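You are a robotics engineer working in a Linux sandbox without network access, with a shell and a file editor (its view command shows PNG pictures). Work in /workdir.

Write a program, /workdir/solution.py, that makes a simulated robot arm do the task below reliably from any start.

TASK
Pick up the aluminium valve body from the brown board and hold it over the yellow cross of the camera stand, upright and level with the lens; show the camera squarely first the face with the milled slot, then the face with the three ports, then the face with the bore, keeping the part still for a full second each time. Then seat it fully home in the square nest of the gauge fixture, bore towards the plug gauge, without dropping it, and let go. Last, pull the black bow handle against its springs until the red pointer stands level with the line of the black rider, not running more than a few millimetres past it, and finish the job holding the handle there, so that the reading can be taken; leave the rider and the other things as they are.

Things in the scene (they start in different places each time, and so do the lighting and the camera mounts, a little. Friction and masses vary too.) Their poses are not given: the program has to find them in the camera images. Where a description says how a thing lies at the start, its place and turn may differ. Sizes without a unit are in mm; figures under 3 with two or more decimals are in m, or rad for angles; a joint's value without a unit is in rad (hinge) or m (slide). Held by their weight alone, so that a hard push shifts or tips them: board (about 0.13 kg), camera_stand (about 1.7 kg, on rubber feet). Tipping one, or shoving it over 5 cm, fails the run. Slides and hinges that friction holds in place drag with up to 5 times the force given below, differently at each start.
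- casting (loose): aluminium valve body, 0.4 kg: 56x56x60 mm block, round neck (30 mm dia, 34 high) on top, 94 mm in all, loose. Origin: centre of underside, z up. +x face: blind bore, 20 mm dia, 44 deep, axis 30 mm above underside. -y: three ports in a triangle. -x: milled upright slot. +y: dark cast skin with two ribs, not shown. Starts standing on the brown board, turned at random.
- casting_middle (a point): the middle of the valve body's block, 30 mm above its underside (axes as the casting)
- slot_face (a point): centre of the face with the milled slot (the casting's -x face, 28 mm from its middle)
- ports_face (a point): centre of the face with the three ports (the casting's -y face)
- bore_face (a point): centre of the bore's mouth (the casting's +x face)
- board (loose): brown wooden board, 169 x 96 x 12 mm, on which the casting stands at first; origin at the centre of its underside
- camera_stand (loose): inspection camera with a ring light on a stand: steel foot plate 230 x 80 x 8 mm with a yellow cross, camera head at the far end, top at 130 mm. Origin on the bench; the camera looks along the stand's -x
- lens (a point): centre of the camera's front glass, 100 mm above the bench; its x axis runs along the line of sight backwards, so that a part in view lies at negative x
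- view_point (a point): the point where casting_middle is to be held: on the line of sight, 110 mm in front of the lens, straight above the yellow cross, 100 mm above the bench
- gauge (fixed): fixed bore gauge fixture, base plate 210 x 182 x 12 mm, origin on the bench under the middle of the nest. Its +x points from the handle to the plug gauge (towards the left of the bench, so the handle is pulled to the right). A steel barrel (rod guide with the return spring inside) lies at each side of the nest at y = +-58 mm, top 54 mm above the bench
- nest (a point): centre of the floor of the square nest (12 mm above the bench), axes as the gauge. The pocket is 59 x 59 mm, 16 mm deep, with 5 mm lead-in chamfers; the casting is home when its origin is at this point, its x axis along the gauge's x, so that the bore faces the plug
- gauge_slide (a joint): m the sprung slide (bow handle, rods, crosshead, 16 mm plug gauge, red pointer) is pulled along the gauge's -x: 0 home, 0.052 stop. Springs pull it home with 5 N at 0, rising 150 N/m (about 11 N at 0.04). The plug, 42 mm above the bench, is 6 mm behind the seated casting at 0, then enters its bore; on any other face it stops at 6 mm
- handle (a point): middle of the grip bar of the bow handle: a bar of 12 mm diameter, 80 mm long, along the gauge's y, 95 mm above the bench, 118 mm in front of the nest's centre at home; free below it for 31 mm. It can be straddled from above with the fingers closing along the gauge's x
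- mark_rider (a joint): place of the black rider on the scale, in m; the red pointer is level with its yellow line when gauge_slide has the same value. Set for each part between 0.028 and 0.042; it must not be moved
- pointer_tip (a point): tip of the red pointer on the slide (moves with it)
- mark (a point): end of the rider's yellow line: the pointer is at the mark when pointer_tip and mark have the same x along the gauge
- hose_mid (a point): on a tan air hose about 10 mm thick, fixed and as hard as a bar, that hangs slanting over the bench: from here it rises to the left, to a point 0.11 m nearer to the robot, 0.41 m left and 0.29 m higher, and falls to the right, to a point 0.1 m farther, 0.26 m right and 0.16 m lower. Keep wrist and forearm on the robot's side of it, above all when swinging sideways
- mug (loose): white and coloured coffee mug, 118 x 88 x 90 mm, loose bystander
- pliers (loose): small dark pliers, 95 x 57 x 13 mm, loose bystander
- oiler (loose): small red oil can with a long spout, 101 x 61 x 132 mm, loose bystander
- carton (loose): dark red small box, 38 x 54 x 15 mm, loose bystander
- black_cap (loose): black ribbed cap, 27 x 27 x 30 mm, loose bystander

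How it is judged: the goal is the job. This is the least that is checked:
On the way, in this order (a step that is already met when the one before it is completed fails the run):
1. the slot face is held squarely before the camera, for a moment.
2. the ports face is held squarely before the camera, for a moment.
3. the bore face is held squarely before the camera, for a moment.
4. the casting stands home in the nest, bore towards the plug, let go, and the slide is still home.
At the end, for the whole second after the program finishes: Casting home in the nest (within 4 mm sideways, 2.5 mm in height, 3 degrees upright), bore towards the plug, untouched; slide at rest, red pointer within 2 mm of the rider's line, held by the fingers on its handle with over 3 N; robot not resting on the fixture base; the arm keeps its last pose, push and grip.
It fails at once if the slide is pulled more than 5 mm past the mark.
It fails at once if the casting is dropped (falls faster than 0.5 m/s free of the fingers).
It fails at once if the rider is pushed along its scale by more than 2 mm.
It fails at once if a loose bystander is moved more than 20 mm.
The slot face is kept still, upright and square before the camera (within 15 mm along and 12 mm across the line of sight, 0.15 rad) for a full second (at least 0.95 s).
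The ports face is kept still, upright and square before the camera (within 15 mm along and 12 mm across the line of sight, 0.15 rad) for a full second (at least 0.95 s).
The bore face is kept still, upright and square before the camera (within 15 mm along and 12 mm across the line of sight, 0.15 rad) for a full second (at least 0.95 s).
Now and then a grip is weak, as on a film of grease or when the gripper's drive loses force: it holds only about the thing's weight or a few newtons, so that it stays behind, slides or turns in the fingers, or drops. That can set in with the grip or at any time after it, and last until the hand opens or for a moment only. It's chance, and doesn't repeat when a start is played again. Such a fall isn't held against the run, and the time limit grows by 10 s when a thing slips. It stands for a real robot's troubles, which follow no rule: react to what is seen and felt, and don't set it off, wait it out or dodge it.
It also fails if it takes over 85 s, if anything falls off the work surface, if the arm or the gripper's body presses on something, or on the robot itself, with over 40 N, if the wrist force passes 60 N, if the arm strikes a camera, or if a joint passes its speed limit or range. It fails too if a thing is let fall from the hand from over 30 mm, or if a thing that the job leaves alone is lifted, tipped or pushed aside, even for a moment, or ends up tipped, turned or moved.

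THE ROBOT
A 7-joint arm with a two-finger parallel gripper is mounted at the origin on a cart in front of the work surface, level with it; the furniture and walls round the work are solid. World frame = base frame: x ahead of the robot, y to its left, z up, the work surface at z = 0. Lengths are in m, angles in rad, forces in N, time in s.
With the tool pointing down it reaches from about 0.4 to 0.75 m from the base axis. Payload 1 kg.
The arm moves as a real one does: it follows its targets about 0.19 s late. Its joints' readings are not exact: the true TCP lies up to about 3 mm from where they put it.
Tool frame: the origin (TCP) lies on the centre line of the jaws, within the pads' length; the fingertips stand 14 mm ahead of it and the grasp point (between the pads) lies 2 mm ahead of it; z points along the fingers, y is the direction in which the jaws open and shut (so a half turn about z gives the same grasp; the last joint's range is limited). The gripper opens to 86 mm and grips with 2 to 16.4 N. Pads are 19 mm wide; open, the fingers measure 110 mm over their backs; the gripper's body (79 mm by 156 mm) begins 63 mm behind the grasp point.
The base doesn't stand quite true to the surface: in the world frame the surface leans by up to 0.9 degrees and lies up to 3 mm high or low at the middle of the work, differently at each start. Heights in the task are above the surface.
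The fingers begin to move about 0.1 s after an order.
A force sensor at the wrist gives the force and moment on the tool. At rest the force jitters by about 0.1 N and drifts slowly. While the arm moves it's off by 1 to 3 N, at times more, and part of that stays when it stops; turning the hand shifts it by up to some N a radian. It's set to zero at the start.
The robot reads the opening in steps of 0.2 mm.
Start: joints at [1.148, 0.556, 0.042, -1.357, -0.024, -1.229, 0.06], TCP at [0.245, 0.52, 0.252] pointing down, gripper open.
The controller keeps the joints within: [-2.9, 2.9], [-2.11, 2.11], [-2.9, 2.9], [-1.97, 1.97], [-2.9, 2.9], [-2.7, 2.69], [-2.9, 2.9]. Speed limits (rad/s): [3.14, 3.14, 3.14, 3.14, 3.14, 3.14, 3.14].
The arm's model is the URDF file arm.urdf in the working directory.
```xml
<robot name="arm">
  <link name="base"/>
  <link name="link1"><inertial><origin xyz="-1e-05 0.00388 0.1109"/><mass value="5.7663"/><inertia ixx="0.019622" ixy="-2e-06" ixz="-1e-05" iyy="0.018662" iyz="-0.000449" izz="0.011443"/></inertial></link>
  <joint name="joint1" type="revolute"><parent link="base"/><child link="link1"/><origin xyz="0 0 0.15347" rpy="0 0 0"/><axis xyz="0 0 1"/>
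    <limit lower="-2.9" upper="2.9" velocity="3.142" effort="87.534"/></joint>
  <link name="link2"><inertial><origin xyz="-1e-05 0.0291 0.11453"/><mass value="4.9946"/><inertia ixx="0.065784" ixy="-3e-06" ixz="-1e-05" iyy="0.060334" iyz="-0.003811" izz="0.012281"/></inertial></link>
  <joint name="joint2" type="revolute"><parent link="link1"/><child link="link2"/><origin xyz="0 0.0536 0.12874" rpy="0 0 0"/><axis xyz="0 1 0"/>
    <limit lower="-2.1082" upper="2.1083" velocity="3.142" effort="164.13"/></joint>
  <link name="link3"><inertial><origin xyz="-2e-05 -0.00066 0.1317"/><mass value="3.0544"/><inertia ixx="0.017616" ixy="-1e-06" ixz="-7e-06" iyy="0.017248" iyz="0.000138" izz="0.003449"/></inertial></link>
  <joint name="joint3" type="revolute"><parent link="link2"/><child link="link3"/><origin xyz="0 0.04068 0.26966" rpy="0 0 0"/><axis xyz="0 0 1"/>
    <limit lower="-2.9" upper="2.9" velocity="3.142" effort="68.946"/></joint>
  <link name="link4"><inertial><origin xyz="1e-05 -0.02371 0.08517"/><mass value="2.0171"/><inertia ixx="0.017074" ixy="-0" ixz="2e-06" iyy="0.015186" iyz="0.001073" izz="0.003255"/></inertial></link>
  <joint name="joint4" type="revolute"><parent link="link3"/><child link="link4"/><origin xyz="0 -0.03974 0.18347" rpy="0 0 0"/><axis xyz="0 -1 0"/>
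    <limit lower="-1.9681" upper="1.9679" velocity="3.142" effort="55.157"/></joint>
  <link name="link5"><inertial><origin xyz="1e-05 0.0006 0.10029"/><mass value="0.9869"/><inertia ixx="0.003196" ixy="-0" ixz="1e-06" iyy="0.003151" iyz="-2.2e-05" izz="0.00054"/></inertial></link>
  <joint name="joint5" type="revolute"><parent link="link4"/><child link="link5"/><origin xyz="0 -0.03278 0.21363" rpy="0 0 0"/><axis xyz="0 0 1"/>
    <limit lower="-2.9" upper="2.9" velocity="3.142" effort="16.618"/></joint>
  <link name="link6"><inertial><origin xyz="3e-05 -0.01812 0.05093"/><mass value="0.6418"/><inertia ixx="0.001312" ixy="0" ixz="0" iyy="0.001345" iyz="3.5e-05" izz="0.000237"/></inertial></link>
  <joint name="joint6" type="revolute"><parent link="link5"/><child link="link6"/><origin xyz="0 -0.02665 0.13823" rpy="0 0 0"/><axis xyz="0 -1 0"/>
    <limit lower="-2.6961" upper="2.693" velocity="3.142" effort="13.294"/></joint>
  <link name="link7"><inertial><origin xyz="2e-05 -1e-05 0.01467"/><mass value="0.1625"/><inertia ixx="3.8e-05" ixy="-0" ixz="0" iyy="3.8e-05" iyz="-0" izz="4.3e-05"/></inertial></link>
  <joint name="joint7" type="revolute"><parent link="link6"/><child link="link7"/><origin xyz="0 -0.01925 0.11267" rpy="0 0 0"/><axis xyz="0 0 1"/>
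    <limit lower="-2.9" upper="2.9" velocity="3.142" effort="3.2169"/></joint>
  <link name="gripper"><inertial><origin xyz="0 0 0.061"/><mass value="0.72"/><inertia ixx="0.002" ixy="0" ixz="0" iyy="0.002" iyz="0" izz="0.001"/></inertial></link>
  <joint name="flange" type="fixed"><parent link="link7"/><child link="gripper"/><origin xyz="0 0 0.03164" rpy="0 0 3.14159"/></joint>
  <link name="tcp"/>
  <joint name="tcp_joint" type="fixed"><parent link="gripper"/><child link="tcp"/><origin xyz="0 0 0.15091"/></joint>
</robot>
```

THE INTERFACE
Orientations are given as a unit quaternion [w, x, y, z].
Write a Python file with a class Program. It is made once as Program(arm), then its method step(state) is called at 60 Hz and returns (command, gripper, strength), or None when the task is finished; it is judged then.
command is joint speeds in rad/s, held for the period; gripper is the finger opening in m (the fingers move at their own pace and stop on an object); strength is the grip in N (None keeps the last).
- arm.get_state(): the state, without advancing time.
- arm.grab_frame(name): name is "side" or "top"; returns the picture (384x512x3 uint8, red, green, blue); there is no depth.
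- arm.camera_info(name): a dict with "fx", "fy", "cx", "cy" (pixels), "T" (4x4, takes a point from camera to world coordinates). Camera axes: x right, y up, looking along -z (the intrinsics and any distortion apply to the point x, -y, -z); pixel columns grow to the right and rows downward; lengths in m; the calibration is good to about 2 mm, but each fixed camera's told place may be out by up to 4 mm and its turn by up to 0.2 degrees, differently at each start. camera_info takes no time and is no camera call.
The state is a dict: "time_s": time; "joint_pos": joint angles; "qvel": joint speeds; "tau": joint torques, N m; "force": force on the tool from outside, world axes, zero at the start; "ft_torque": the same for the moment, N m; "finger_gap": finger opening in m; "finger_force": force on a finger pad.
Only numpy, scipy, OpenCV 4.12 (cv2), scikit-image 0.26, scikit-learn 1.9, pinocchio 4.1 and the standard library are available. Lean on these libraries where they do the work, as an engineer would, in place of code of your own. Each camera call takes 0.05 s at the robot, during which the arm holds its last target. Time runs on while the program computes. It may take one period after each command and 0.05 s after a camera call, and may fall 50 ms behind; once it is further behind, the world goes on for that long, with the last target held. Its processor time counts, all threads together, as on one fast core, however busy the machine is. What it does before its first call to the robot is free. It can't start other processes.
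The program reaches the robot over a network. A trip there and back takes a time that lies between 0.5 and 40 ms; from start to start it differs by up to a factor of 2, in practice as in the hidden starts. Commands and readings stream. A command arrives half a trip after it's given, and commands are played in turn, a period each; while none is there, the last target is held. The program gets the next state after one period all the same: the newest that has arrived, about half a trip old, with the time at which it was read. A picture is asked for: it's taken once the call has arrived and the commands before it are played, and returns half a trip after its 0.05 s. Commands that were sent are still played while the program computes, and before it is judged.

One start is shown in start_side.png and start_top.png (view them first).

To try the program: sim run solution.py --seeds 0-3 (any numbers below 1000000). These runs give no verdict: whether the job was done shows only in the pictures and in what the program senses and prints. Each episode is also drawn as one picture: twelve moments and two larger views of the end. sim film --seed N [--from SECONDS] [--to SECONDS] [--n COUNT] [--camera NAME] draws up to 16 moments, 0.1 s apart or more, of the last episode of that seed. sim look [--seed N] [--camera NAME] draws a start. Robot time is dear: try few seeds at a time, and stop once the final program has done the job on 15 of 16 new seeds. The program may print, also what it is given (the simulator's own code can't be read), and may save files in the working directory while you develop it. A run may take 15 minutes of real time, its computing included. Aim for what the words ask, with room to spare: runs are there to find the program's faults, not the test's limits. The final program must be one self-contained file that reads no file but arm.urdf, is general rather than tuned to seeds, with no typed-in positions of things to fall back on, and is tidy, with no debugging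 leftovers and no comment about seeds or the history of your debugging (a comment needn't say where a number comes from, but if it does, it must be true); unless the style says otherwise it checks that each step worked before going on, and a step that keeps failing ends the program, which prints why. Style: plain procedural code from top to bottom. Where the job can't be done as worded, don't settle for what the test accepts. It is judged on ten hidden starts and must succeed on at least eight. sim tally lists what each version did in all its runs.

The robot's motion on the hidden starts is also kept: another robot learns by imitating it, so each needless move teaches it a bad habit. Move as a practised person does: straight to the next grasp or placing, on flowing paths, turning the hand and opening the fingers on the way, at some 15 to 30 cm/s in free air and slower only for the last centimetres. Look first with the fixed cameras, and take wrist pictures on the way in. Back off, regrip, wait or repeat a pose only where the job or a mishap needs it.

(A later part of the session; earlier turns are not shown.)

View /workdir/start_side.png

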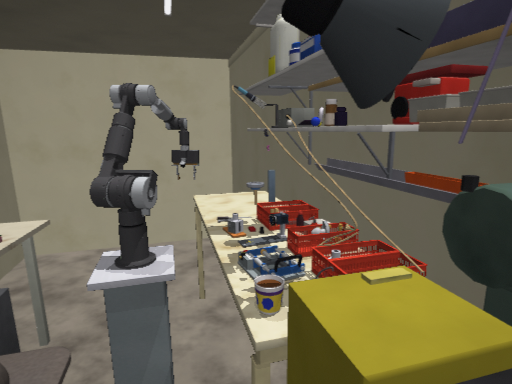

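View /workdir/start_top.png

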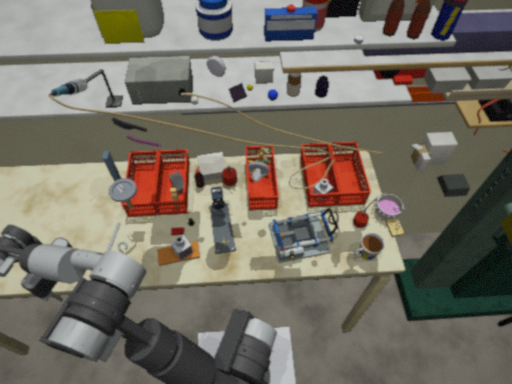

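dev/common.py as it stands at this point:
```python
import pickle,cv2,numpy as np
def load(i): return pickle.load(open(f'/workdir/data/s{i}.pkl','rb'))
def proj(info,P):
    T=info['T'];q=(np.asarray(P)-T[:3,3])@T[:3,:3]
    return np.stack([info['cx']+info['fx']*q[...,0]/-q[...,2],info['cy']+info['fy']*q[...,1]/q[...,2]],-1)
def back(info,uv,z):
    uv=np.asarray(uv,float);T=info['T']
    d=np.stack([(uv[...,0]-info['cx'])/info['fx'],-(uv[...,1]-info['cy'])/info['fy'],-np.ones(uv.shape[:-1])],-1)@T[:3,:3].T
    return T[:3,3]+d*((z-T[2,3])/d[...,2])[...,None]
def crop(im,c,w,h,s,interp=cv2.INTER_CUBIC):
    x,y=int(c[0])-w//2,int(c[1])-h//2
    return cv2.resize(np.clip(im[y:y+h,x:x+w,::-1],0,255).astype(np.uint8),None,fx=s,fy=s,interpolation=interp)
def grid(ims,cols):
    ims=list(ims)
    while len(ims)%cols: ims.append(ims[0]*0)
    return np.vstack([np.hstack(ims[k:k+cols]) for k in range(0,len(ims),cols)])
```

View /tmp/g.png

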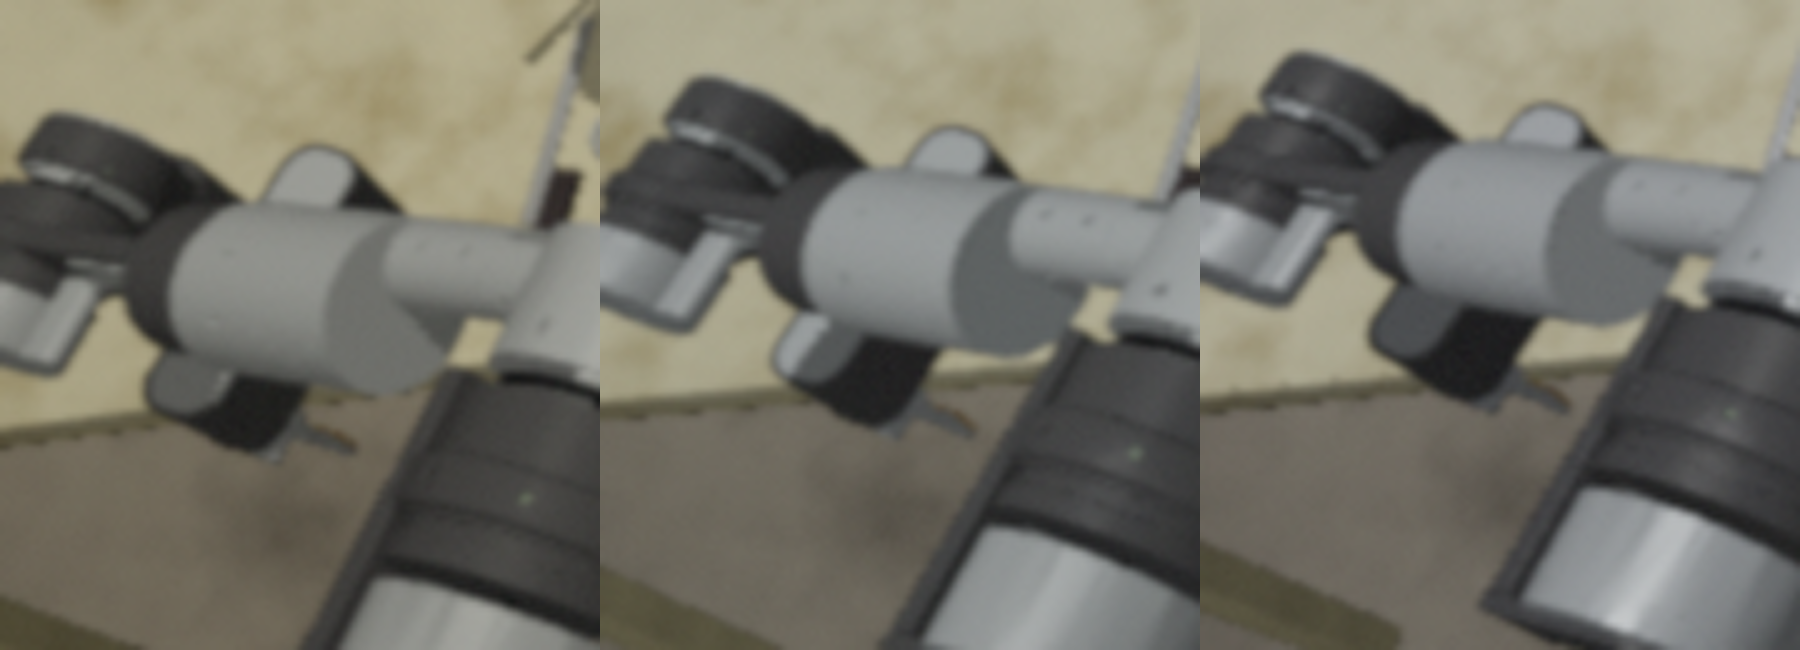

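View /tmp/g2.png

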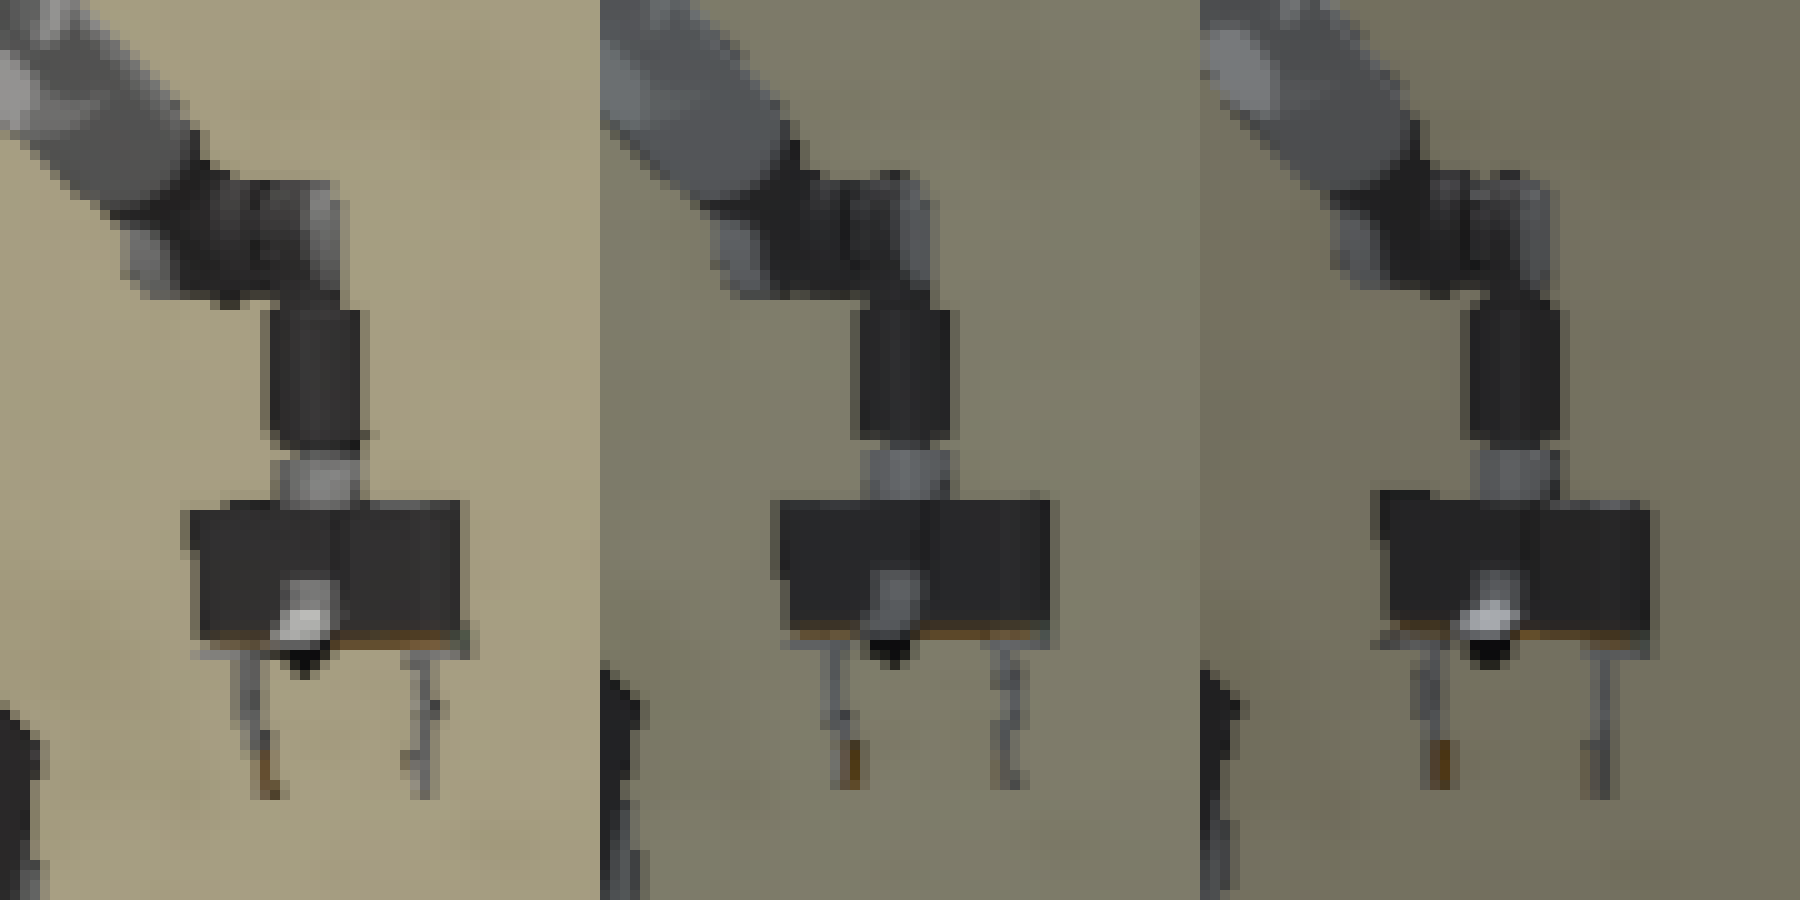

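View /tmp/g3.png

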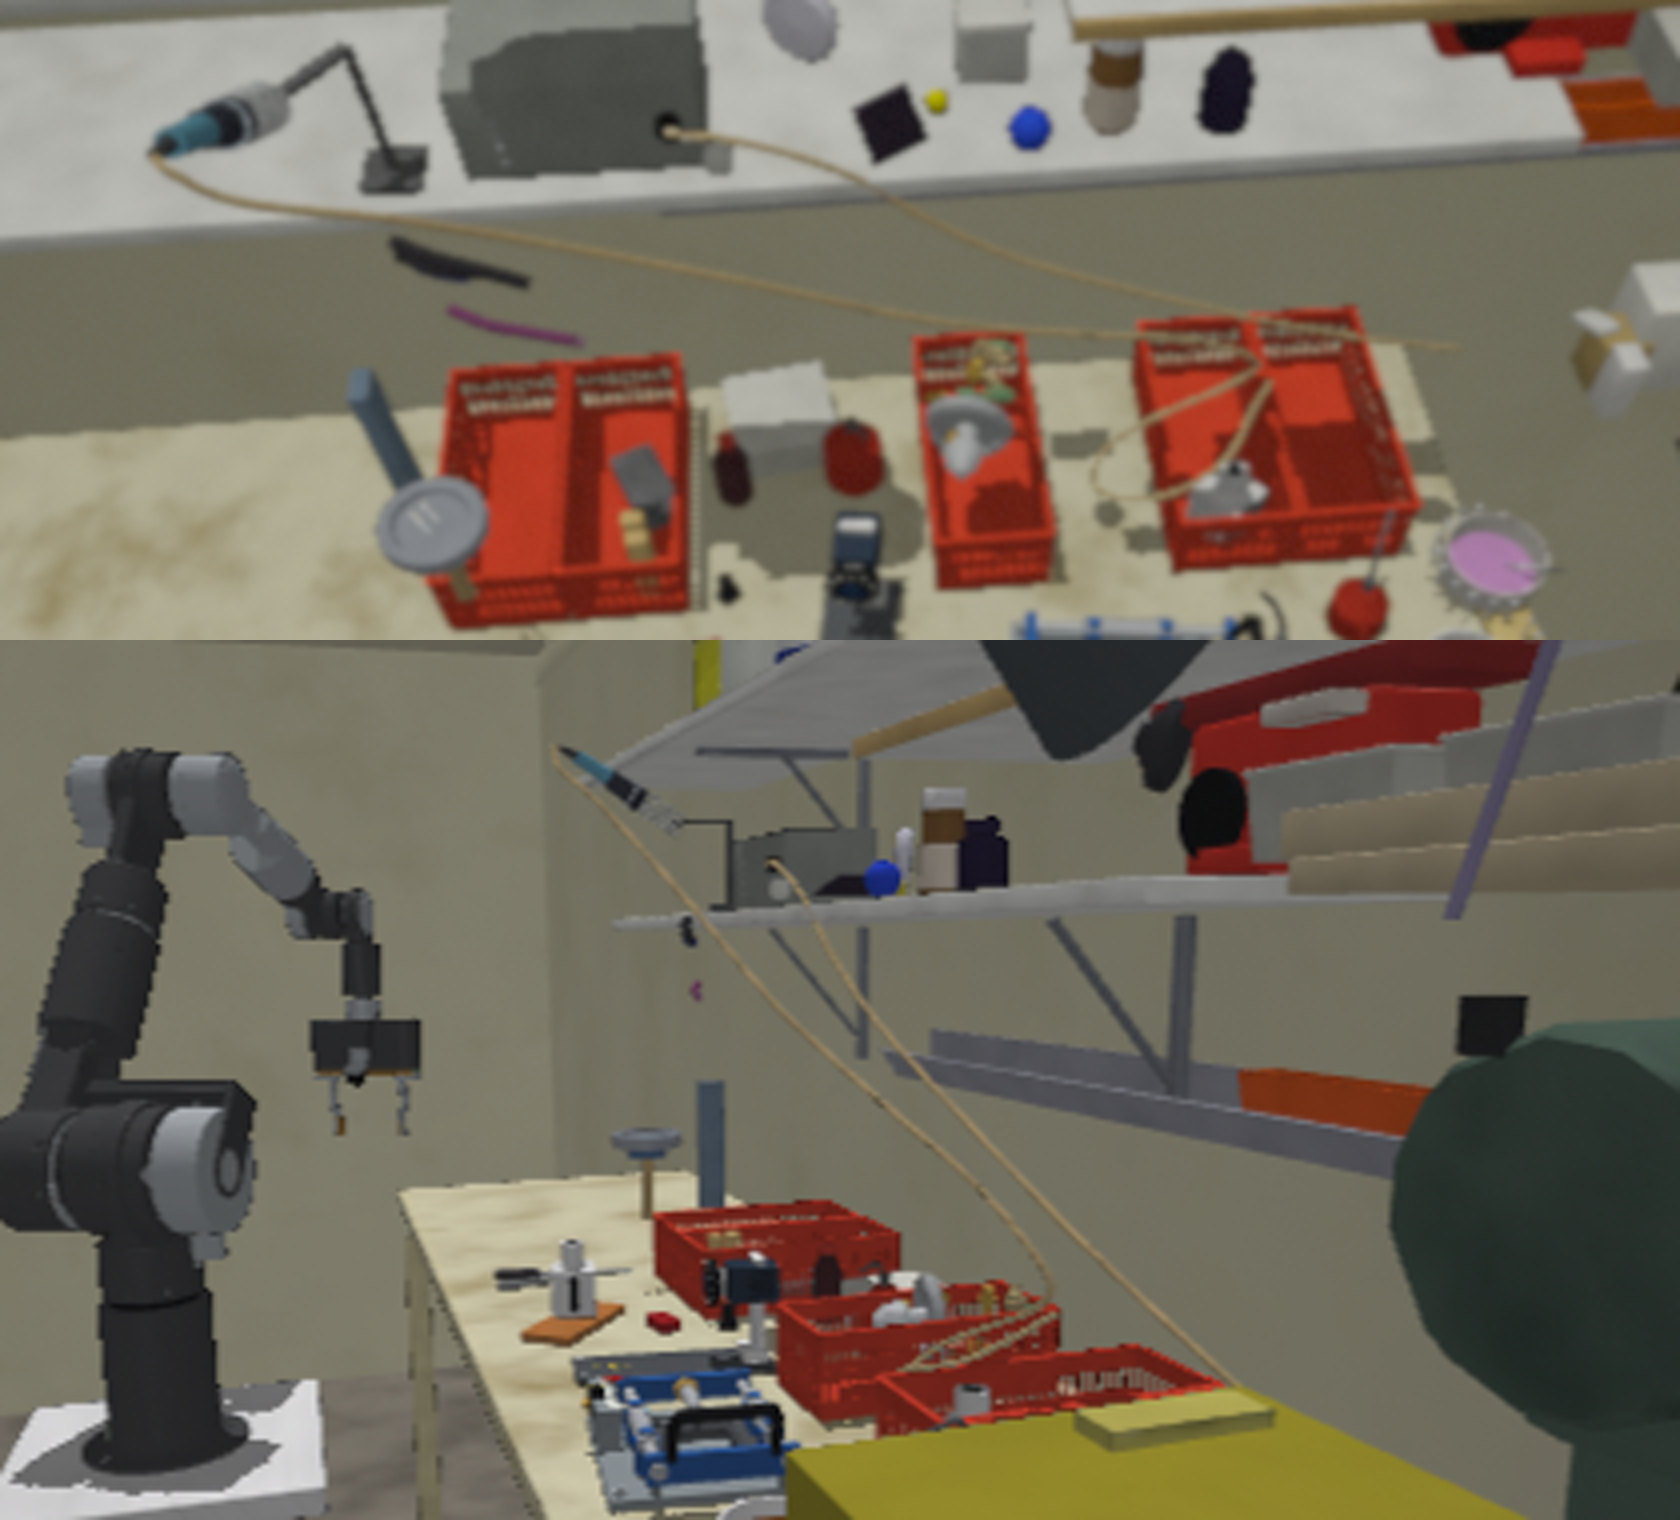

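```bash
cd /workdir && cat > dev/hose.py <<'E'
from common import *
d=load(1)
top=np.array([(152,155),(230,200),(450,228),(700,268),(900,315),(1050,335),(1200,340),(1262,365),(1100,470)])/4+[20,60]-.375
side=(np.array([(555,760),(620,825),(700,915),(780,1010),(880,1100),(980,1190),(1040,1260),(1050,1300),(905,1368)])-[0,640])/4+[90,65]-.375
S=np.vstack([np.linspace(a,b,50) for a,b in zip(side,side[1:])])
for p in top:
    z=np.linspace(0,1,1000);P=back(d['top_info'],np.tile(p,(1000,1)),z)
    e=np.linalg.norm(proj(d['side_info'],P)[:,None]-S,axis=2).min(1);print(P[e.argmin()].round(3),e.min().round(1))
# does it move between starts?
H=np.array([[.56,.5,.72]])
E
python3 dev/hose.py
cat > dev/vis.py <<'E'
import numpy as np, cv2
from scipy.spatial.transform import Rotation as Rot
from common import *
BLUR={'top':0.85,'side':0.3}
def frame(p=(0,0,0),yaw=0.):
    T=np.eye(4);T[:3,:3]=Rot.from_rotvec([0,0,yaw]).as_matrix();T[:3,3]=p;return T
def box(m,x0,x1,y0,y1,z0,z1): return (m,np.array([x0,y0,z0],float),np.array([x1,y1,z1],float),0.)
def rod(m,a,b,r): return (m,np.array(a,float),np.array(b,float),r)
CORN=np.array([[i,j,k] for i in(0,1) for j in(0,1) for k in(0,1)],float)
def place(T,P): return P*1e-3@T[:3,:3].T+T[:3,3]
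def hull(s):
    m,a,b,r=s
    if r:
        e=r*np.sqrt(np.maximum(1-(b-a)**2/((b-a)@(b-a)),0));a,b=np.minimum(a,b)-e,np.maximum(a,b)+e
    return a+CORN*(b-a)
def window(cam,model,T,pad=4):
    uv=proj(cam,place(T,np.vstack([hull(s) for s in model])))
    lo=np.maximum(np.floor(uv.min(0))-pad,0).astype(int);hi=np.minimum(np.ceil(uv.max(0))+pad+1,[512,384]).astype(int)
    return (*lo,*hi)
def render(cam,model,T,win,ss=3):
    u0,v0,u1,v1=win
    i,j=np.divmod(np.arange(ss*ss),ss)
    du=(i+(j+.5)/ss)/ss-.5;dv=(j+(ss-i-.5)/ss)/ss-.5
    C=np.linalg.inv(T)@cam['T']
    o=(C[:3,3]*1e3).astype('f4');R=C[:3,:3].astype('f4')
    x=((np.arange(u0,u1)[None,:,None]+du-cam['cx'])/cam['fx']).astype('f4')
    y=(-(np.arange(v0,v1)[:,None,None]+dv-cam['cy'])/cam['fy']).astype('f4')
    D=np.stack([R[k,0]*x+R[k,1]*y-R[k,2] for k in range(3)])
    depth=np.full(D.shape[1:],np.inf,'f4');mat=np.zeros(D.shape[1:],int);N=np.zeros(D.shape,'f4')
    names=['']+sorted({s[0] for s in model})
    uvs=proj(cam,place(T,np.array([hull(s) for s in model])))-[u0,v0]
    los=np.maximum(np.floor(uvs.min(1)+.5),0).astype(int);his=np.maximum(np.floor(uvs.max(1)+1.5),0).astype(int)
    for (m,a,b,r),lo,hi in zip(model,los,his):
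        sl=np.s_[lo[1]:hi[1],lo[0]:hi[0]]
        d=D[:,sl[0],sl[1]]
        if not d.size: continue
        shp=d.shape[1:];d=d.reshape(3,-1);a=a.astype('f4');b=b.astype('f4')
        with np.errstate(all='ignore'):
            if r==0:
                t0=(a-o)[:,None]/d;t1=(b-o)[:,None]/d
                near=np.minimum(t0,t1);t=near.max(0);hit=t<np.maximum(t0,t1).min(0)
                n=-np.sign(d)*(near==t)
            else:
                L=np.linalg.norm(b-a);ax=(b-a)/L;oa=(o-a)@ax;da=ax@d
                op=o-a-oa*ax;dp=d-ax[:,None]*da
                A=(dp*dp).sum(0);tm=-(op@dp)/A;c=op[:,None]+tm*dp
                h=np.sqrt((np.float32(r*r)-(c*c).sum(0))/A)
                t0,t1=-oa/da,(L-oa)/da;cap=np.minimum(t0,t1)
                t=np.maximum(tm-h,cap);hit=t<np.minimum(tm+h,np.maximum(t0,t1))
                n=np.where(cap==t,-np.sign(da)*ax[:,None],(c-h*dp)/np.float32(r))
        t=t.reshape(shp);hit=hit.reshape(shp)&(t<depth[sl])
        np.copyto(depth[sl],t,where=hit);np.copyto(mat[sl],names.index(m),where=hit)
        np.copyto(N[:,sl[0],sl[1]],n.reshape((3,)+shp),where=hit)
    h,w,s=mat.shape;K=len(names)
    idx=(np.arange(h*w).reshape(h,w,1)*K+mat).ravel()
    B=np.stack([np.bincount(idx,wt,h*w*K) for wt in (None,*N.reshape(3,-1))],-1).astype('f4').reshape(h,w,K*4)/s
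    return B,names,depth
E
cat > dev/models.py <<'E'
from vis import *
G=dict(px0=-90,px1=120,py0=-72,py1=110,nw=42,nh=28,cx0=92,cx1=102,cy=68,cz0=28,cz1=56,hx0=-102,hx1=-92,hy=68,hz0=28,hz1=56,
 postx=36,postw=4,posty=12,postz=56,br=11,bl=45,rr=6,colx=82,colr=13,plx=34,sx0=20,sx1=112,sy0=74,sy1=100,sz=52,wy0=75,wy1=87,
 ptx=97,ptw=3,pty0=60,pty1=80,ptz0=56,ptz1=60,rw=6,ry0=86,ry1=104,rz0=40,rz1=58,kr=6,kz=46,ky=112,by=44,bx=-97,bz=54,bar=40,lw=1)
def gauge(g,slide=0,mark=35):
    g=type('o',(),g);s=-slide;r=g.ptx-mark
    M=[box('plate',g.px0,g.px1,g.py0,g.py1,0,12),
       box('nest',-g.nw,-29.5,-g.nw,g.nw,12,g.nh),box('nest',29.5,g.nw,-g.nw,g.nw,12,g.nh),box('nest',-g.nw,g.nw,-g.nw,-29.5,12,g.nh),box('nest',-g.nw,g.nw,29.5,g.nw,12,g.nh),
       box('blue',g.cx0+s,g.cx1+s,-g.cy,g.cy,g.cz0,g.cz1),box('blue',g.hx0+s,g.hx1+s,-g.hy,g.hy,g.hz0,g.hz1),
       rod('steel',(g.plx+s,0,42),(g.cx0+s,0,42),8),rod('brass',(g.colx+s,0,42),(g.cx0+s,0,42),g.colr),
       box('plate',g.sx0,g.sx1,g.sy0,g.sy1,12,g.sz),box('white',g.sx0,g.sx1,g.wy0,g.wy1,g.sz,g.sz+.5),
       box('red',g.ptx-g.ptw+s,g.ptx+g.ptw+s,g.pty0,g.pty1,g.ptz0,g.ptz1),
       box('rider',r-g.rw,r+g.rw,g.ry0,g.ry1,g.rz0,g.rz1),box('line',r-g.lw,r+g.lw,g.ry0,g.ry1-4,g.rz1,g.rz1+.3),rod('brass',(r,g.ry1,g.kz),(r,g.ky,g.kz),g.kr),
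       rod('black',(-118+s,-g.bar-4,95),(-118+s,g.bar+4,95),6)]
    for k in(-1,1):
        M+=[rod('steel',(-g.bl,58*k,42),(g.bl,58*k,42),g.br),rod('steel',(g.hx0-3+s,58*k,42),(g.cx1+3+s,58*k,42),g.rr),
            rod('black',(g.bx+s,g.by*k,g.bz),(-118+s,g.bar*k,95),5.5)]
        M+=[box('blue',x-g.postw,x+g.postw,58*k-g.posty,58*k+g.posty,12,g.postz) for x in(-g.postx,g.postx)]
    return M
S=dict(x0=-40,z0=1,z1=9,hx0=135,hx1=195,hw=24,hz0=76,hz1=124,rr=28,rx0=108,rx1=120,lr=17,postx=170,postr=9,fw=20,fz=16,cl=20,cw=1.5,lx0=165,lx1=180,lw=20,lz=130,bx=-30,by=30,br=4)
def stand(g):
    g=type('o',(),g)
    return [box('plate',g.x0,g.x0+230,-40,40,g.z0,g.z1),box('yellow',-g.cl,g.cl,-g.cw,g.cw,g.z1,g.z1+.3),box('yellow',-g.cw,g.cw,-g.cl,g.cl,g.z1,g.z1+.3),
      box('head',g.hx0,g.hx1,-g.hw,g.hw,g.hz0,g.hz1),rod('black',(g.rx0,0,100),(g.rx1,0,100),g.rr),rod('black',(g.rx1,0,100),(g.hx0,0,100),g.lr),
      rod('steel',(g.postx,0,8),(g.postx,0,80),g.postr),box('steel',g.postx-g.fw,g.postx+g.fw,-g.fw,g.fw,8,g.fz),box('steel',g.lx0,g.lx1,-g.lw,g.lw,g.hz1,g.lz),
      rod('steel',(g.bx,g.by,8),(g.bx,g.by,g.z1+2),g.br),rod('steel',(g.bx,-g.by,8),(g.bx,-g.by,g.z1+2),g.br)]
C=dict(sw=6,sz0=8,sz1=52,hr=7,pr=4.5,px=13,pz0=18,pz1=43)
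def casting(g):
    g=type('o',(),g)
    return [box('alu',-28,28,-28,28,0,60),rod('alu',(0,0,60),(0,0,94),15),rod('hole',(0,0,94),(0,0,94.2),g.hr),
      box('dark',-28.2,-28,-g.sw,g.sw,g.sz0,g.sz1),rod('dark',(28,0,30),(28.2,0,30),10),box('skin',-27,27,28,28.3,1,59)]+[
      rod('dark',(x,-28,z),(x,-28.2,z),g.pr) for x,z in((0,g.pz1),(-g.px,g.pz0),(g.px,g.pz0))]
E
cat > dev/ov.py <<'E'
from models import *
import time
def shade(cam,name,im,model,T,win,ss=3):
    B,names,depth=render(cam,model,T,win,ss)
    B=cv2.GaussianBlur(B,(0,0),BLUR[name]);I=im[win[1]:win[3],win[0]:win[2]]
    A=B.reshape(-1,B.shape[2]);c=np.linalg.solve(A.T@A+1e-2*np.eye(A.shape[1]),A.T@I.reshape(-1,3))
    return I,(A@c).reshape(I.shape)
def up(a,s): return cv2.resize(np.clip(a[...,::-1],0,255).astype(np.uint8),None,fx=s,fy=s,interpolation=cv2.INTER_NEAREST)
if __name__=='__main__':
    d=load(1);cam=d['top_info'];im=np.mean(d['top'],0)
    # rectified views
    out=[]
    for i in (1,11):
      d=load(i);cam=d['top_info'];im=np.mean(d['top'],0)
      m=(im[...,2]-im[...,0]>35);m[:190]=0;m[:,:230]=0;m[:,350:]=0
      P=back(cam,np.argwhere(m)[:,::-1],.055);c=P.mean(0);w,v=np.linalg.eigh(np.cov(P[:,:2].T));a=v[:,1]*np.sign(v[1,1]);yaw=np.arctan2(a[1],a[0])
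      T=frame((c[0],c[1],0),yaw);print(c,yaw)
      for name in('top','side'):
        cam=d[name+'_info'];M=gauge(G);win=window(cam,M,T);t=time.time();I,R=shade(cam,name,np.mean(d[name],0),M,T,win);print(time.time()-t)
        o=np.zeros((420,1100,3),np.uint8);x=np.hstack([up(I,6),up(R,6)])[:420,:1100];o[:x.shape[0],:x.shape[1]]=x;out.append(o)
    cv2.imwrite('/tmp/g.png',grid(out,2))
E
python3 dev/ov.py
```

View /tmp/g.png

```text
[1.372 0.89  0.049] 0.0
[0.514 0.382 0.717] 0.0
[0.941 0.41  0.288] 0.1
[0.865 0.162 0.283] 0.0
[ 0.581 -0.021  0.499] 0.0
[ 0.881 -0.193  0.128] 0.1
[ 0.737 -0.313  0.265] 1.7
[ 0.654 -0.346  0.32 ] 0.0
[ 0.729 -0.229  0.08 ] 0.4
[ 0.49328386 -0.22018444  0.055     ] 1.3788730336212889
0.008670330047607422
0.006903409957885742
[ 0.46453234 -0.25498138  0.055     ] 1.4825795687436043
0.005219697952270508
0.004338979721069336
```

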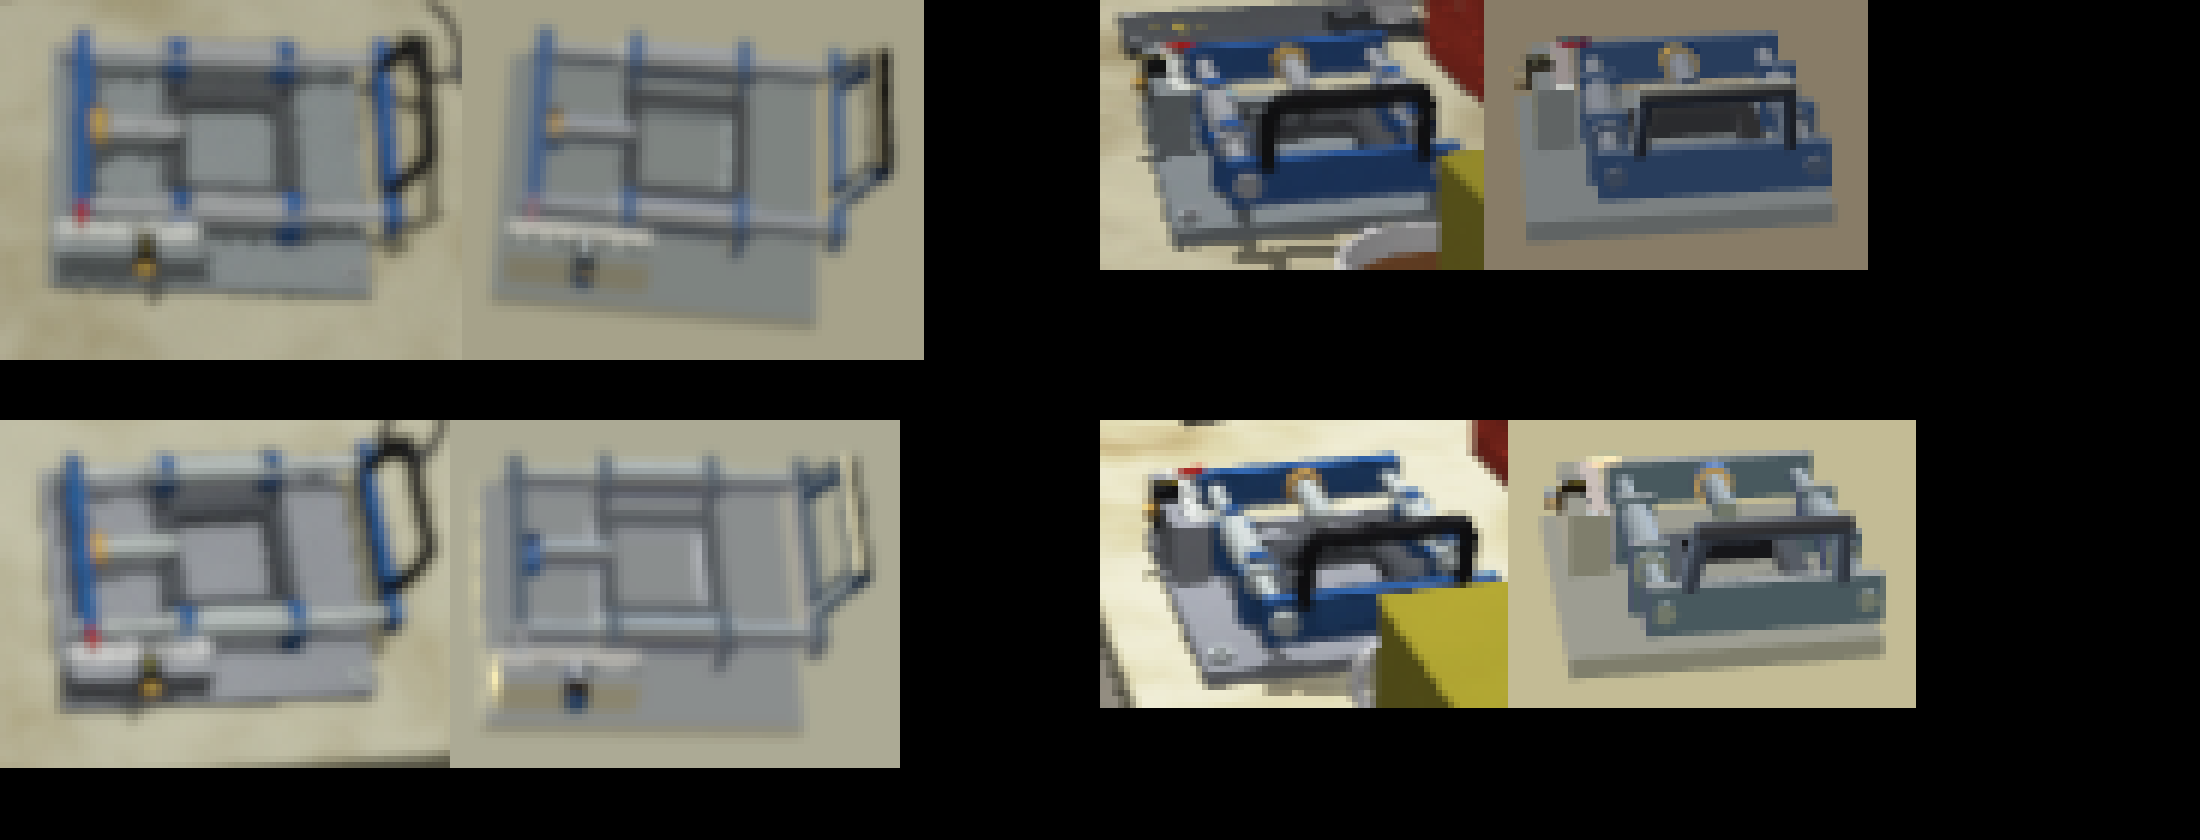

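```bash
cd /workdir && cat >> dev/vis.py <<'E'

def blur(a,s): return cv2.GaussianBlur(a,(0,0),s,borderType=cv2.BORDER_REPLICATE) if s>0 else a
def shifted(cam,s): return dict(cam,cx=cam['cx']+s[0],cy=cam['cy']+s[1])
def turned(T,v):
    T=T.copy();T[:3,:3]=Rot.from_rotvec(v).as_matrix()@T[:3,:3];return T
def linearise(name,cam,im,win,model,T,variants,soft,ss=3,show=False):
    """variants: list of (model,T) one unit step away."""
    I=im[win[1]:win[3],win[0]:win[2]];sig=np.hypot(BLUR[name],soft)
    B=render(cam,model,T,win,ss)[0]
    cov=1-blur(B[...,0],sig)
    out=(cov<0.04).astype('f4')+1e-6
    Is=blur(I,soft)
    bg=blur(Is*out[...,None],1.3+soft)/blur(out,1.3+soft)[...,None]
    far=blur(out,1.3+soft)<2e-3
    mask=cv2.dilate((B[...,0]<.9).astype(np.uint8),np.ones((5,5)))>0
    # small holes that show no clear background get the mean colour
    if (out>.5).any(): bg[far]=np.median(Is[(out>.5)],axis=0)
    Bs=blur(B,sig)
    A=Bs[mask][:,4:].astype(float);Y=(Is-Bs[...,:1]*bg)[mask]
    w=np.ones(len(A));ridge=np.diag(np.tile([.002,.05,.05,.05],A.shape[1]//4))
    for k in range(3):
        H=np.linalg.inv((A.T*w)@A+ridge);c=H@((A.T*w)@Y);r=Y-A@c
        e=(r*r).sum(1);s2=max(np.median(e),30.)*3;w=1/(1+e/s2)**1.5
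    def synth(B,bg=bg): return B[...,4:]@c.astype('f4')+B[...,:1]*bg
    S=synth(Bs)
    J=[]
    for ax in(1,0):
        Bp=np.gradient(Bs,axis=ax);J.append(-synth(Bp)[mask])
    for m,Tv in variants:
        J.append(synth(blur(render(cam,m,Tv,win,ss)[0]-B,sig))[mask])
    J=np.array(J,float)
    J=J-A@(H@((A.T*w)@J))
    Jw=(J*np.sqrt(w/s2)[:,None]).reshape(len(J),-1);rw=(r*np.sqrt(w/s2)[:,None]).ravel()
    cost=np.log(e+60).mean()
    if show: return Is,S,mask
    return Jw@Jw.T,Jw@rw,cost
def fit(views,build,T,ex=(),shifts=None,softs=(2,2,1.2,1.2,.6,.6,.6,.4,.4),ss=3):
    ex=np.array(ex,float);n=len(views);sh=np.zeros((n,2)) if shifts is None else np.array(shifts,float)
    k=1+len(ex);da=0.02
    for soft in softs:
        H=np.eye(2*n+k)*.05;g=np.zeros(2*n+k);costs=[]
        M=build(*ex);var=[(M,turned(T,[0,0,da]))]+[(build(*(ex+e)),T) for e in np.eye(len(ex))]
        for i,(name,cam,im) in enumerate(views):
            c=shifted(cam,sh[i]);h,b,cost=linearise(name,c,im,window(c,M,T,5),M,T,var,soft,ss)
            ix=[2*i,2*i+1]+list(range(2*n,2*n+k));H[np.ix_(ix,ix)]+=h;g[ix]+=b;costs.append(cost)
        x=np.linalg.solve(H,g)*1.3
        sh+=np.clip(x[:2*n].reshape(n,2),-1.5,1.5);T=turned(T,[0,0,da*np.clip(x[2*n],-6,6)]);ex=ex+np.clip(x[2*n+1:],-4,4)
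    return T,ex,sh,costs
def views(d,n=6): return [(c,d[c+'_info'],np.mean(d[c][:n],0).astype('f4')) for c in('top','side')]
def up(a,s): return cv2.resize(np.clip(a[...,::-1],0,255).astype(np.uint8),None,fx=s,fy=s,interpolation=cv2.INTER_NEAREST)
def compare(V,M,T,sh,s=6,size=(400,1400)):
    out=[]
    for (name,cam,im),x in zip(V,sh):
        c=shifted(cam,x);I,S,m=linearise(name,c,im,window(c,M,T,5),M,T,[],0,show=True)
        o=np.zeros(size+(3,),np.uint8);x=np.hstack([up(I,s),up(S*m[...,None],s),up((128+2*(I-S))*m[...,None],s)])[:size[0],:size[1]];o[:x.shape[0],:x.shape[1]]=x;out.append(o)
    return out
E
cat > dev/coarse.py <<'E'
from models import *
from scipy import ndimage
CELL=.004
def plan_view(cam,im,z,x0=.30,y0=-.5,nx=100,ny=250):
    X,Y=np.meshgrid(x0+CELL*np.arange(nx),y0+CELL*np.arange(ny))
    uv=proj(cam,np.stack([X,Y,X*0+z],-1)).astype('f4')
    return cv2.remap(im,uv[...,0],uv[...,1],cv2.INTER_LINEAR,borderMode=cv2.BORDER_REPLICATE),np.stack([X,Y],-1)
def search(terms,XY,yaws,half):
    """terms: (map, [(x0,x1,y0,y1,weight)])"""
    gx,gy=np.meshgrid(*[np.arange(-half,half+1)*CELL*1e3]*2);best=(-1e9,)
    for a in yaws:
        x=np.cos(a)*gx+np.sin(a)*gy;y=-np.sin(a)*gx+np.cos(a)*gy;sc=0
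        for m,rects in terms:
            k=0
            for x0,x1,y0,y1,w in rects:
                r=np.clip(np.minimum(x-x0,x1-x)/4+.5,0,1)*np.clip(np.minimum(y-y0,y1-y)/4+.5,0,1);k=k+w*r/r.sum()
            sc=sc+cv2.filter2D(m,-1,k.astype('f4'),borderType=cv2.BORDER_REPLICATE)
        i=np.unravel_index(sc.argmax(),sc.shape)
        if sc[i]>best[0]: best=(sc[i],frame((*XY[i],0),a))
    return best
def coarse(d):
    name,cam,im=views(d)[0]
    P,XY=plan_view(cam,im,.052);r,g,b=P.transpose(2,0,1);blue=np.clip((b-r)/(b+r+20),0,.4)
    sg,Tg=search([(blue,[(92,102,-60,55,1),(-100,-90,-60,60,1),(30,40,50,66,.2),(-40,-30,50,66,.2),(30,40,-66,-50,.2),(-40,-30,-66,-50,.2)])],XY,np.pi/2+np.arange(-.8,.81,.05),32)
    P,XY=plan_view(cam,im,.009);r,g,b=P.transpose(2,0,1);L=np.log(P.max(2)+5);yel=(r+g-2*b)/(r+g+2*b+20)
    yel=yel-blur(yel,3)
    ss,Ts=search([(L,[(-36,100,-36,36,-1),(-52,-44,-40,40,.4),(-40,100,44,54,.3),(-40,100,-54,-44,.3)]),(yel,[(-20,20,-2,2,2),(-2,2,-20,20,2)])],XY,np.arange(-.8,.81,.05),30)
    P,XY=plan_view(cam,im,.012);r,g,b=P.transpose(2,0,1)
    m=(g<0.75*r)&(g>0.47*r)&(b<0.5*r)
    m=cv2.morphologyEx(m.astype('u1'),cv2.MORPH_OPEN,np.ones((3,3)))
    dens=cv2.blur(m.astype('f4'),(40,40),borderType=cv2.BORDER_CONSTANT);bc=XY[np.unravel_index(dens.argmax(),dens.shape)]
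    P,XY=plan_view(cam,im,.106);L=np.log(P.mean(2)+5);sat=(P.max(2)-P.min(2))/(P.max(2)+10)
    sc=blur(L,2.5)-blur(L,.6)-2*blur(sat,3);sc[np.linalg.norm(XY-bc,axis=2)>.12]=-9
    i=np.unravel_index(sc.argmax(),sc.shape)
    return Tg,Ts,frame((*XY[i],.012),np.pi/2),(sg,ss,sc[i])
if __name__=='__main__':
  import time
  res=[]
  for i in range(24):
    d=load(i);V=views(d);t=time.time();Tg,Ts,Tc,sc=coarse(d);t1=time.time()
    g=fit(V,lambda m:gauge(G,0,m),Tg,[35]);t2=time.time();s=fit(V,lambda:stand(S),Ts);t3=time.time()
    cs=[fit(V,lambda:casting(C),turned(Tc,[0,0,a]),softs=(1.2,1.2,.6,.6,.6,.4)) for a in(-.6,0,.6)];c=min(cs,key=lambda c:sum(c[3]))
    yaw=lambda T:np.arctan2(T[1,0],T[0,0]).round(3)
    print(i,np.round(sc,2),np.round([t1-t,t2-t1,t3-t2,time.time()-t3],2),*[(f[0][:2,3].round(3).tolist(),float(yaw(f[0])),f[1].round(1).tolist(),f[2].ravel().round(1).tolist()) for f in(g,s,c)])
    res.append((g,s,c))
  pickle.dump(res,open('data/poses.pkl','wb'))
E
export OMP_NUM_THREADS=1 OPENBLAS_NUM_THREADS=1; python3 dev/coarse.py
```

```text
0 [0.62 1.   0.32] [0.17 0.22 0.07 0.09] ([0.504, -0.216], 1.557, [27.3], [0.1, -0.4, 2.6, 1.0]) ([0.416, 0.148], 0.012, [], [0.4, 1.5, 1.2, 0.9]) ([0.448, 0.292], 1.228, [], [0.2, -0.1, 1.7, 0.5])
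1 [0.61 0.89 0.34] [0.17 0.19 0.07 0.09] ([0.496, -0.228], 1.434, [38.2], [-0.3, -0.4, -0.7, 0.1]) ([0.48, 0.06], -0.158, [], [0.6, 0.2, -1.2, -0.1]) ([0.488, 0.28], 1.386, [], [0.7, 0.8, -1.7, -0.7])
2 [0.78 0.97 0.75] [0.17 0.23 0.08 0.08] ([0.468, -0.26], 1.752, [29.8], [0.1, 0.1, 0.9, 1.7]) ([0.452, 0.052], 0.005, [], [-0.0, 0.5, 0.0, 1.3]) ([0.548, 0.204], 0.829, [], [-0.4, 1.1, 1.3, 3.3])
3 [0.56 0.98 0.41] [0.17 0.21 0.07 0.09] ([0.512, -0.112], 1.624, [38.5], [0.3, 0.5, -1.2, -0.2]) ([0.5, 0.124], -0.114, [], [0.1, 0.0, -1.6, -0.7]) ([0.412, 0.308], 0.861, [], [-0.0, 0.2, -1.5, -0.8])
4 [0.67 0.97 0.74] [0.17 0.22 0.07 0.08] ([0.5, -0.248], 1.518, [38.6], [0.2, -0.1, 1.4, -0.5]) ([0.452, 0.06], -0.017, [], [-0.2, 0.9, -0.5, -0.2]) ([0.544, 0.208], 1.378, [], [0.1, 0.7, 3.2, 1.1])
5 [0.72 0.99 0.37] [0.17 0.22 0.07 0.09] ([0.488, -0.208], 1.703, [32.6], [-0.1, -0.1, 1.0, -0.2]) ([0.46, 0.068], -0.082, [], [-0.3, 0.4, -0.7, -0.7]) ([0.4, 0.224], 1.05, [], [-0.4, 0.7, -1.1, -1.3])
6 [0.43 0.78 0.37] [0.17 0.23 0.08 0.08] ([0.468, -0.26], 1.678, [26.6], [0.1, -0.7, 0.2, -1.0]) ([0.476, 0.08], 0.112, [], [0.2, 0.4, -0.3, -0.3]) ([0.392, 0.32], 1.596, [], [0.7, 0.1, 0.3, -1.0])
7 [0.62 1.02 0.34] [0.17 0.2  0.07 0.09] ([0.512, -0.124], 1.689, [30.2], [-0.3, -0.5, -1.3, -0.1]) ([0.492, 0.132], -0.134, [], [-0.2, 0.8, -2.5, 0.5]) ([0.38, 0.332], 2.387, [], [-0.1, 0.1, -1.9, -0.1])
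8 [0.68 1.03 0.89] [0.17 0.22 0.11 0.09] ([0.528, -0.124], 1.59, [40.5], [-0.8, -0.1, -1.3, 0.0]) ([0.456, -0.444], -0.686, [], [-2.3, -2.9, -0.0, -0.0]) ([0.536, 0.18], 1.68, [], [0.0, -0.2, 0.2, 2.0])
9 [0.52 1.02 0.49] [0.17 0.21 0.08 0.09] ([0.516, -0.188], 1.538, [29.1], [-0.3, 0.2, 1.3, 0.5]) ([0.44, 0.104], -0.072, [], [-0.2, 0.7, 0.2, 0.9]) ([0.428, 0.292], 1.381, [], [0.1, 0.7, 0.4, 0.5])
10 [0.52 0.82 0.36] [0.16 0.24 0.07 0.09] ([0.512, -0.16], 1.737, [28.6], [-0.6, -0.5, 1.0, -1.2]) ([0.492, 0.1], -0.045, [], [0.3, 0.5, -1.0, -0.8]) ([0.42, 0.264], 2.079, [], [-0.5, 0.2, -1.1, -1.6])
11 [0.61 0.98 0.41] [0.17 0.22 0.07 0.09] ([0.472, -0.268], 1.551, [32.7], [0.0, -0.1, -1.3, -0.3]) ([0.488, 0.116], 0.009, [], [-0.1, 0.7, -2.0, 0.3]) ([0.452, 0.3], 1.097, [], [-0.3, 0.3, -1.2, 0.5])
12 [0.65 0.84 0.54] [0.16 0.23 0.08 0.09] ([0.516, -0.18], 1.694, [35.1], [-0.9, -0.9, 2.5, -1.1]) ([0.436, 0.048], 0.003, [], [0.3, 1.4, 0.1, 0.3]) ([0.524, 0.184], 2.021, [], [-0.1, 0.9, -0.1, 0.0])
13 [0.49 0.83 0.32] [0.17 0.22 0.07 0.08] ([0.524, -0.248], 1.528, [32.4], [-0.1, 0.1, 0.2, 0.6]) ([0.484, 0.024], 0.091, [], [0.5, 0.4, -1.2, 0.3]) ([0.464, 0.168], 0.751, [], [0.5, -0.2, -0.7, -0.4])
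14 [0.6 1.1 0.6] [0.16 0.19 0.06 0.08] ([0.528, -0.156], 1.575, [28.3], [0.2, 0.4, 0.3, 1.2]) ([0.46, 0.1], -0.125, [], [-0.2, 1.0, -0.2, 1.3]) ([0.58, 0.172], 2.215, [], [0.7, -0.2, -1.0, 2.2])
15 [0.43 0.79 0.23] [0.16 0.21 0.08 0.08] ([0.492, -0.192], 1.722, [30.8], [-0.3, -0.4, 1.6, 1.6]) ([0.42, 0.128], 0.108, [], [0.1, 0.8, 0.0, 0.8]) ([0.428, 0.308], 1.115, [], [-0.3, 0.8, -0.2, 0.2])
16 [0.27 0.91 0.23] [0.16 0.19 0.07 0.08] ([0.476, -0.252], 1.385, [34.6], [0.1, -1.7, 1.8, 1.4]) ([0.424, 0.108], 0.034, [], [-0.2, 0.5, -0.6, 0.4]) ([0.5, 0.304], 1.728, [], [0.1, -0.1, -0.2, -0.1])
17 [0.71 0.92 0.72] [0.16 0.23 0.07 0.09] ([0.496, -0.184], 1.763, [35.2], [-0.3, 0.0, 0.2, -1.2]) ([0.48, 0.036], 0.059, [], [0.5, 0.8, -0.7, 0.4]) ([0.54, 0.184], 1.634, [], [-0.8, 0.1, -0.1, -2.2])
18 [0.5  0.96 0.61] [0.17 0.21 0.08 0.09] ([0.5, -0.172], 1.38, [36.8], [-0.6, 0.2, -0.4, -0.9]) ([0.476, 0.044], 0.065, [], [-0.1, 0.4, -1.8, -0.2]) ([0.596, 0.172], 2.215, [], [0.2, 0.7, 1.7, 1.6])
19 [0.65 0.87 0.22] [0.17 0.22 0.09 0.08] ([0.504, -0.248], 1.614, [32.4], [-0.1, 0.3, 0.4, 0.8]) ([0.404, -0.448], 0.042, [], [0.3, 0.3, 3.1, 0.1]) ([0.44, 0.308], 1.081, [], [-0.2, -0.3, -0.0, -0.1])
20 [0.44 1.   0.47] [0.16 0.24 0.07 0.09] ([0.512, -0.228], 1.706, [35.5], [0.3, -1.1, 0.6, -0.2]) ([0.424, 0.092], -0.071, [], [-1.0, 1.6, -1.1, 1.0]) ([0.424, 0.268], 2.203, [], [-0.3, 0.1, 0.4, 1.1])
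21 [0.58 0.79 0.18] [0.17 0.23 0.07 0.09] ([0.508, -0.244], 1.648, [27.5], [-0.1, -0.3, -1.2, 0.3]) ([0.436, 0.14], 0.038, [], [-0.4, 0.2, -1.7, 1.2]) ([0.512, 0.32], 0.814, [], [-0.5, 0.8, -1.8, 1.2])
22 [0.54 0.92 0.72] [0.16 0.21 0.07 0.08] ([0.52, -0.152], 1.687, [31.8], [-0.0, -0.0, 0.2, -0.3]) ([0.44, 0.12], -0.139, [], [0.7, 0.5, -0.7, 0.4]) ([0.532, 0.22], 2.091, [], [0.0, 0.1, 0.5, 0.9])
23 [0.61 0.96 0.4 ] [0.16 0.18 0.07 0.08] ([0.504, -0.164], 1.528, [32.5], [0.2, -0.3, -1.0, -1.4]) ([0.496, 0.052], -0.04, [], [0.2, 0.0, -1.3, -0.2]) ([0.404, 0.228], 1.013, [], [2.5, -1.5, -0.6, 0.4])
```

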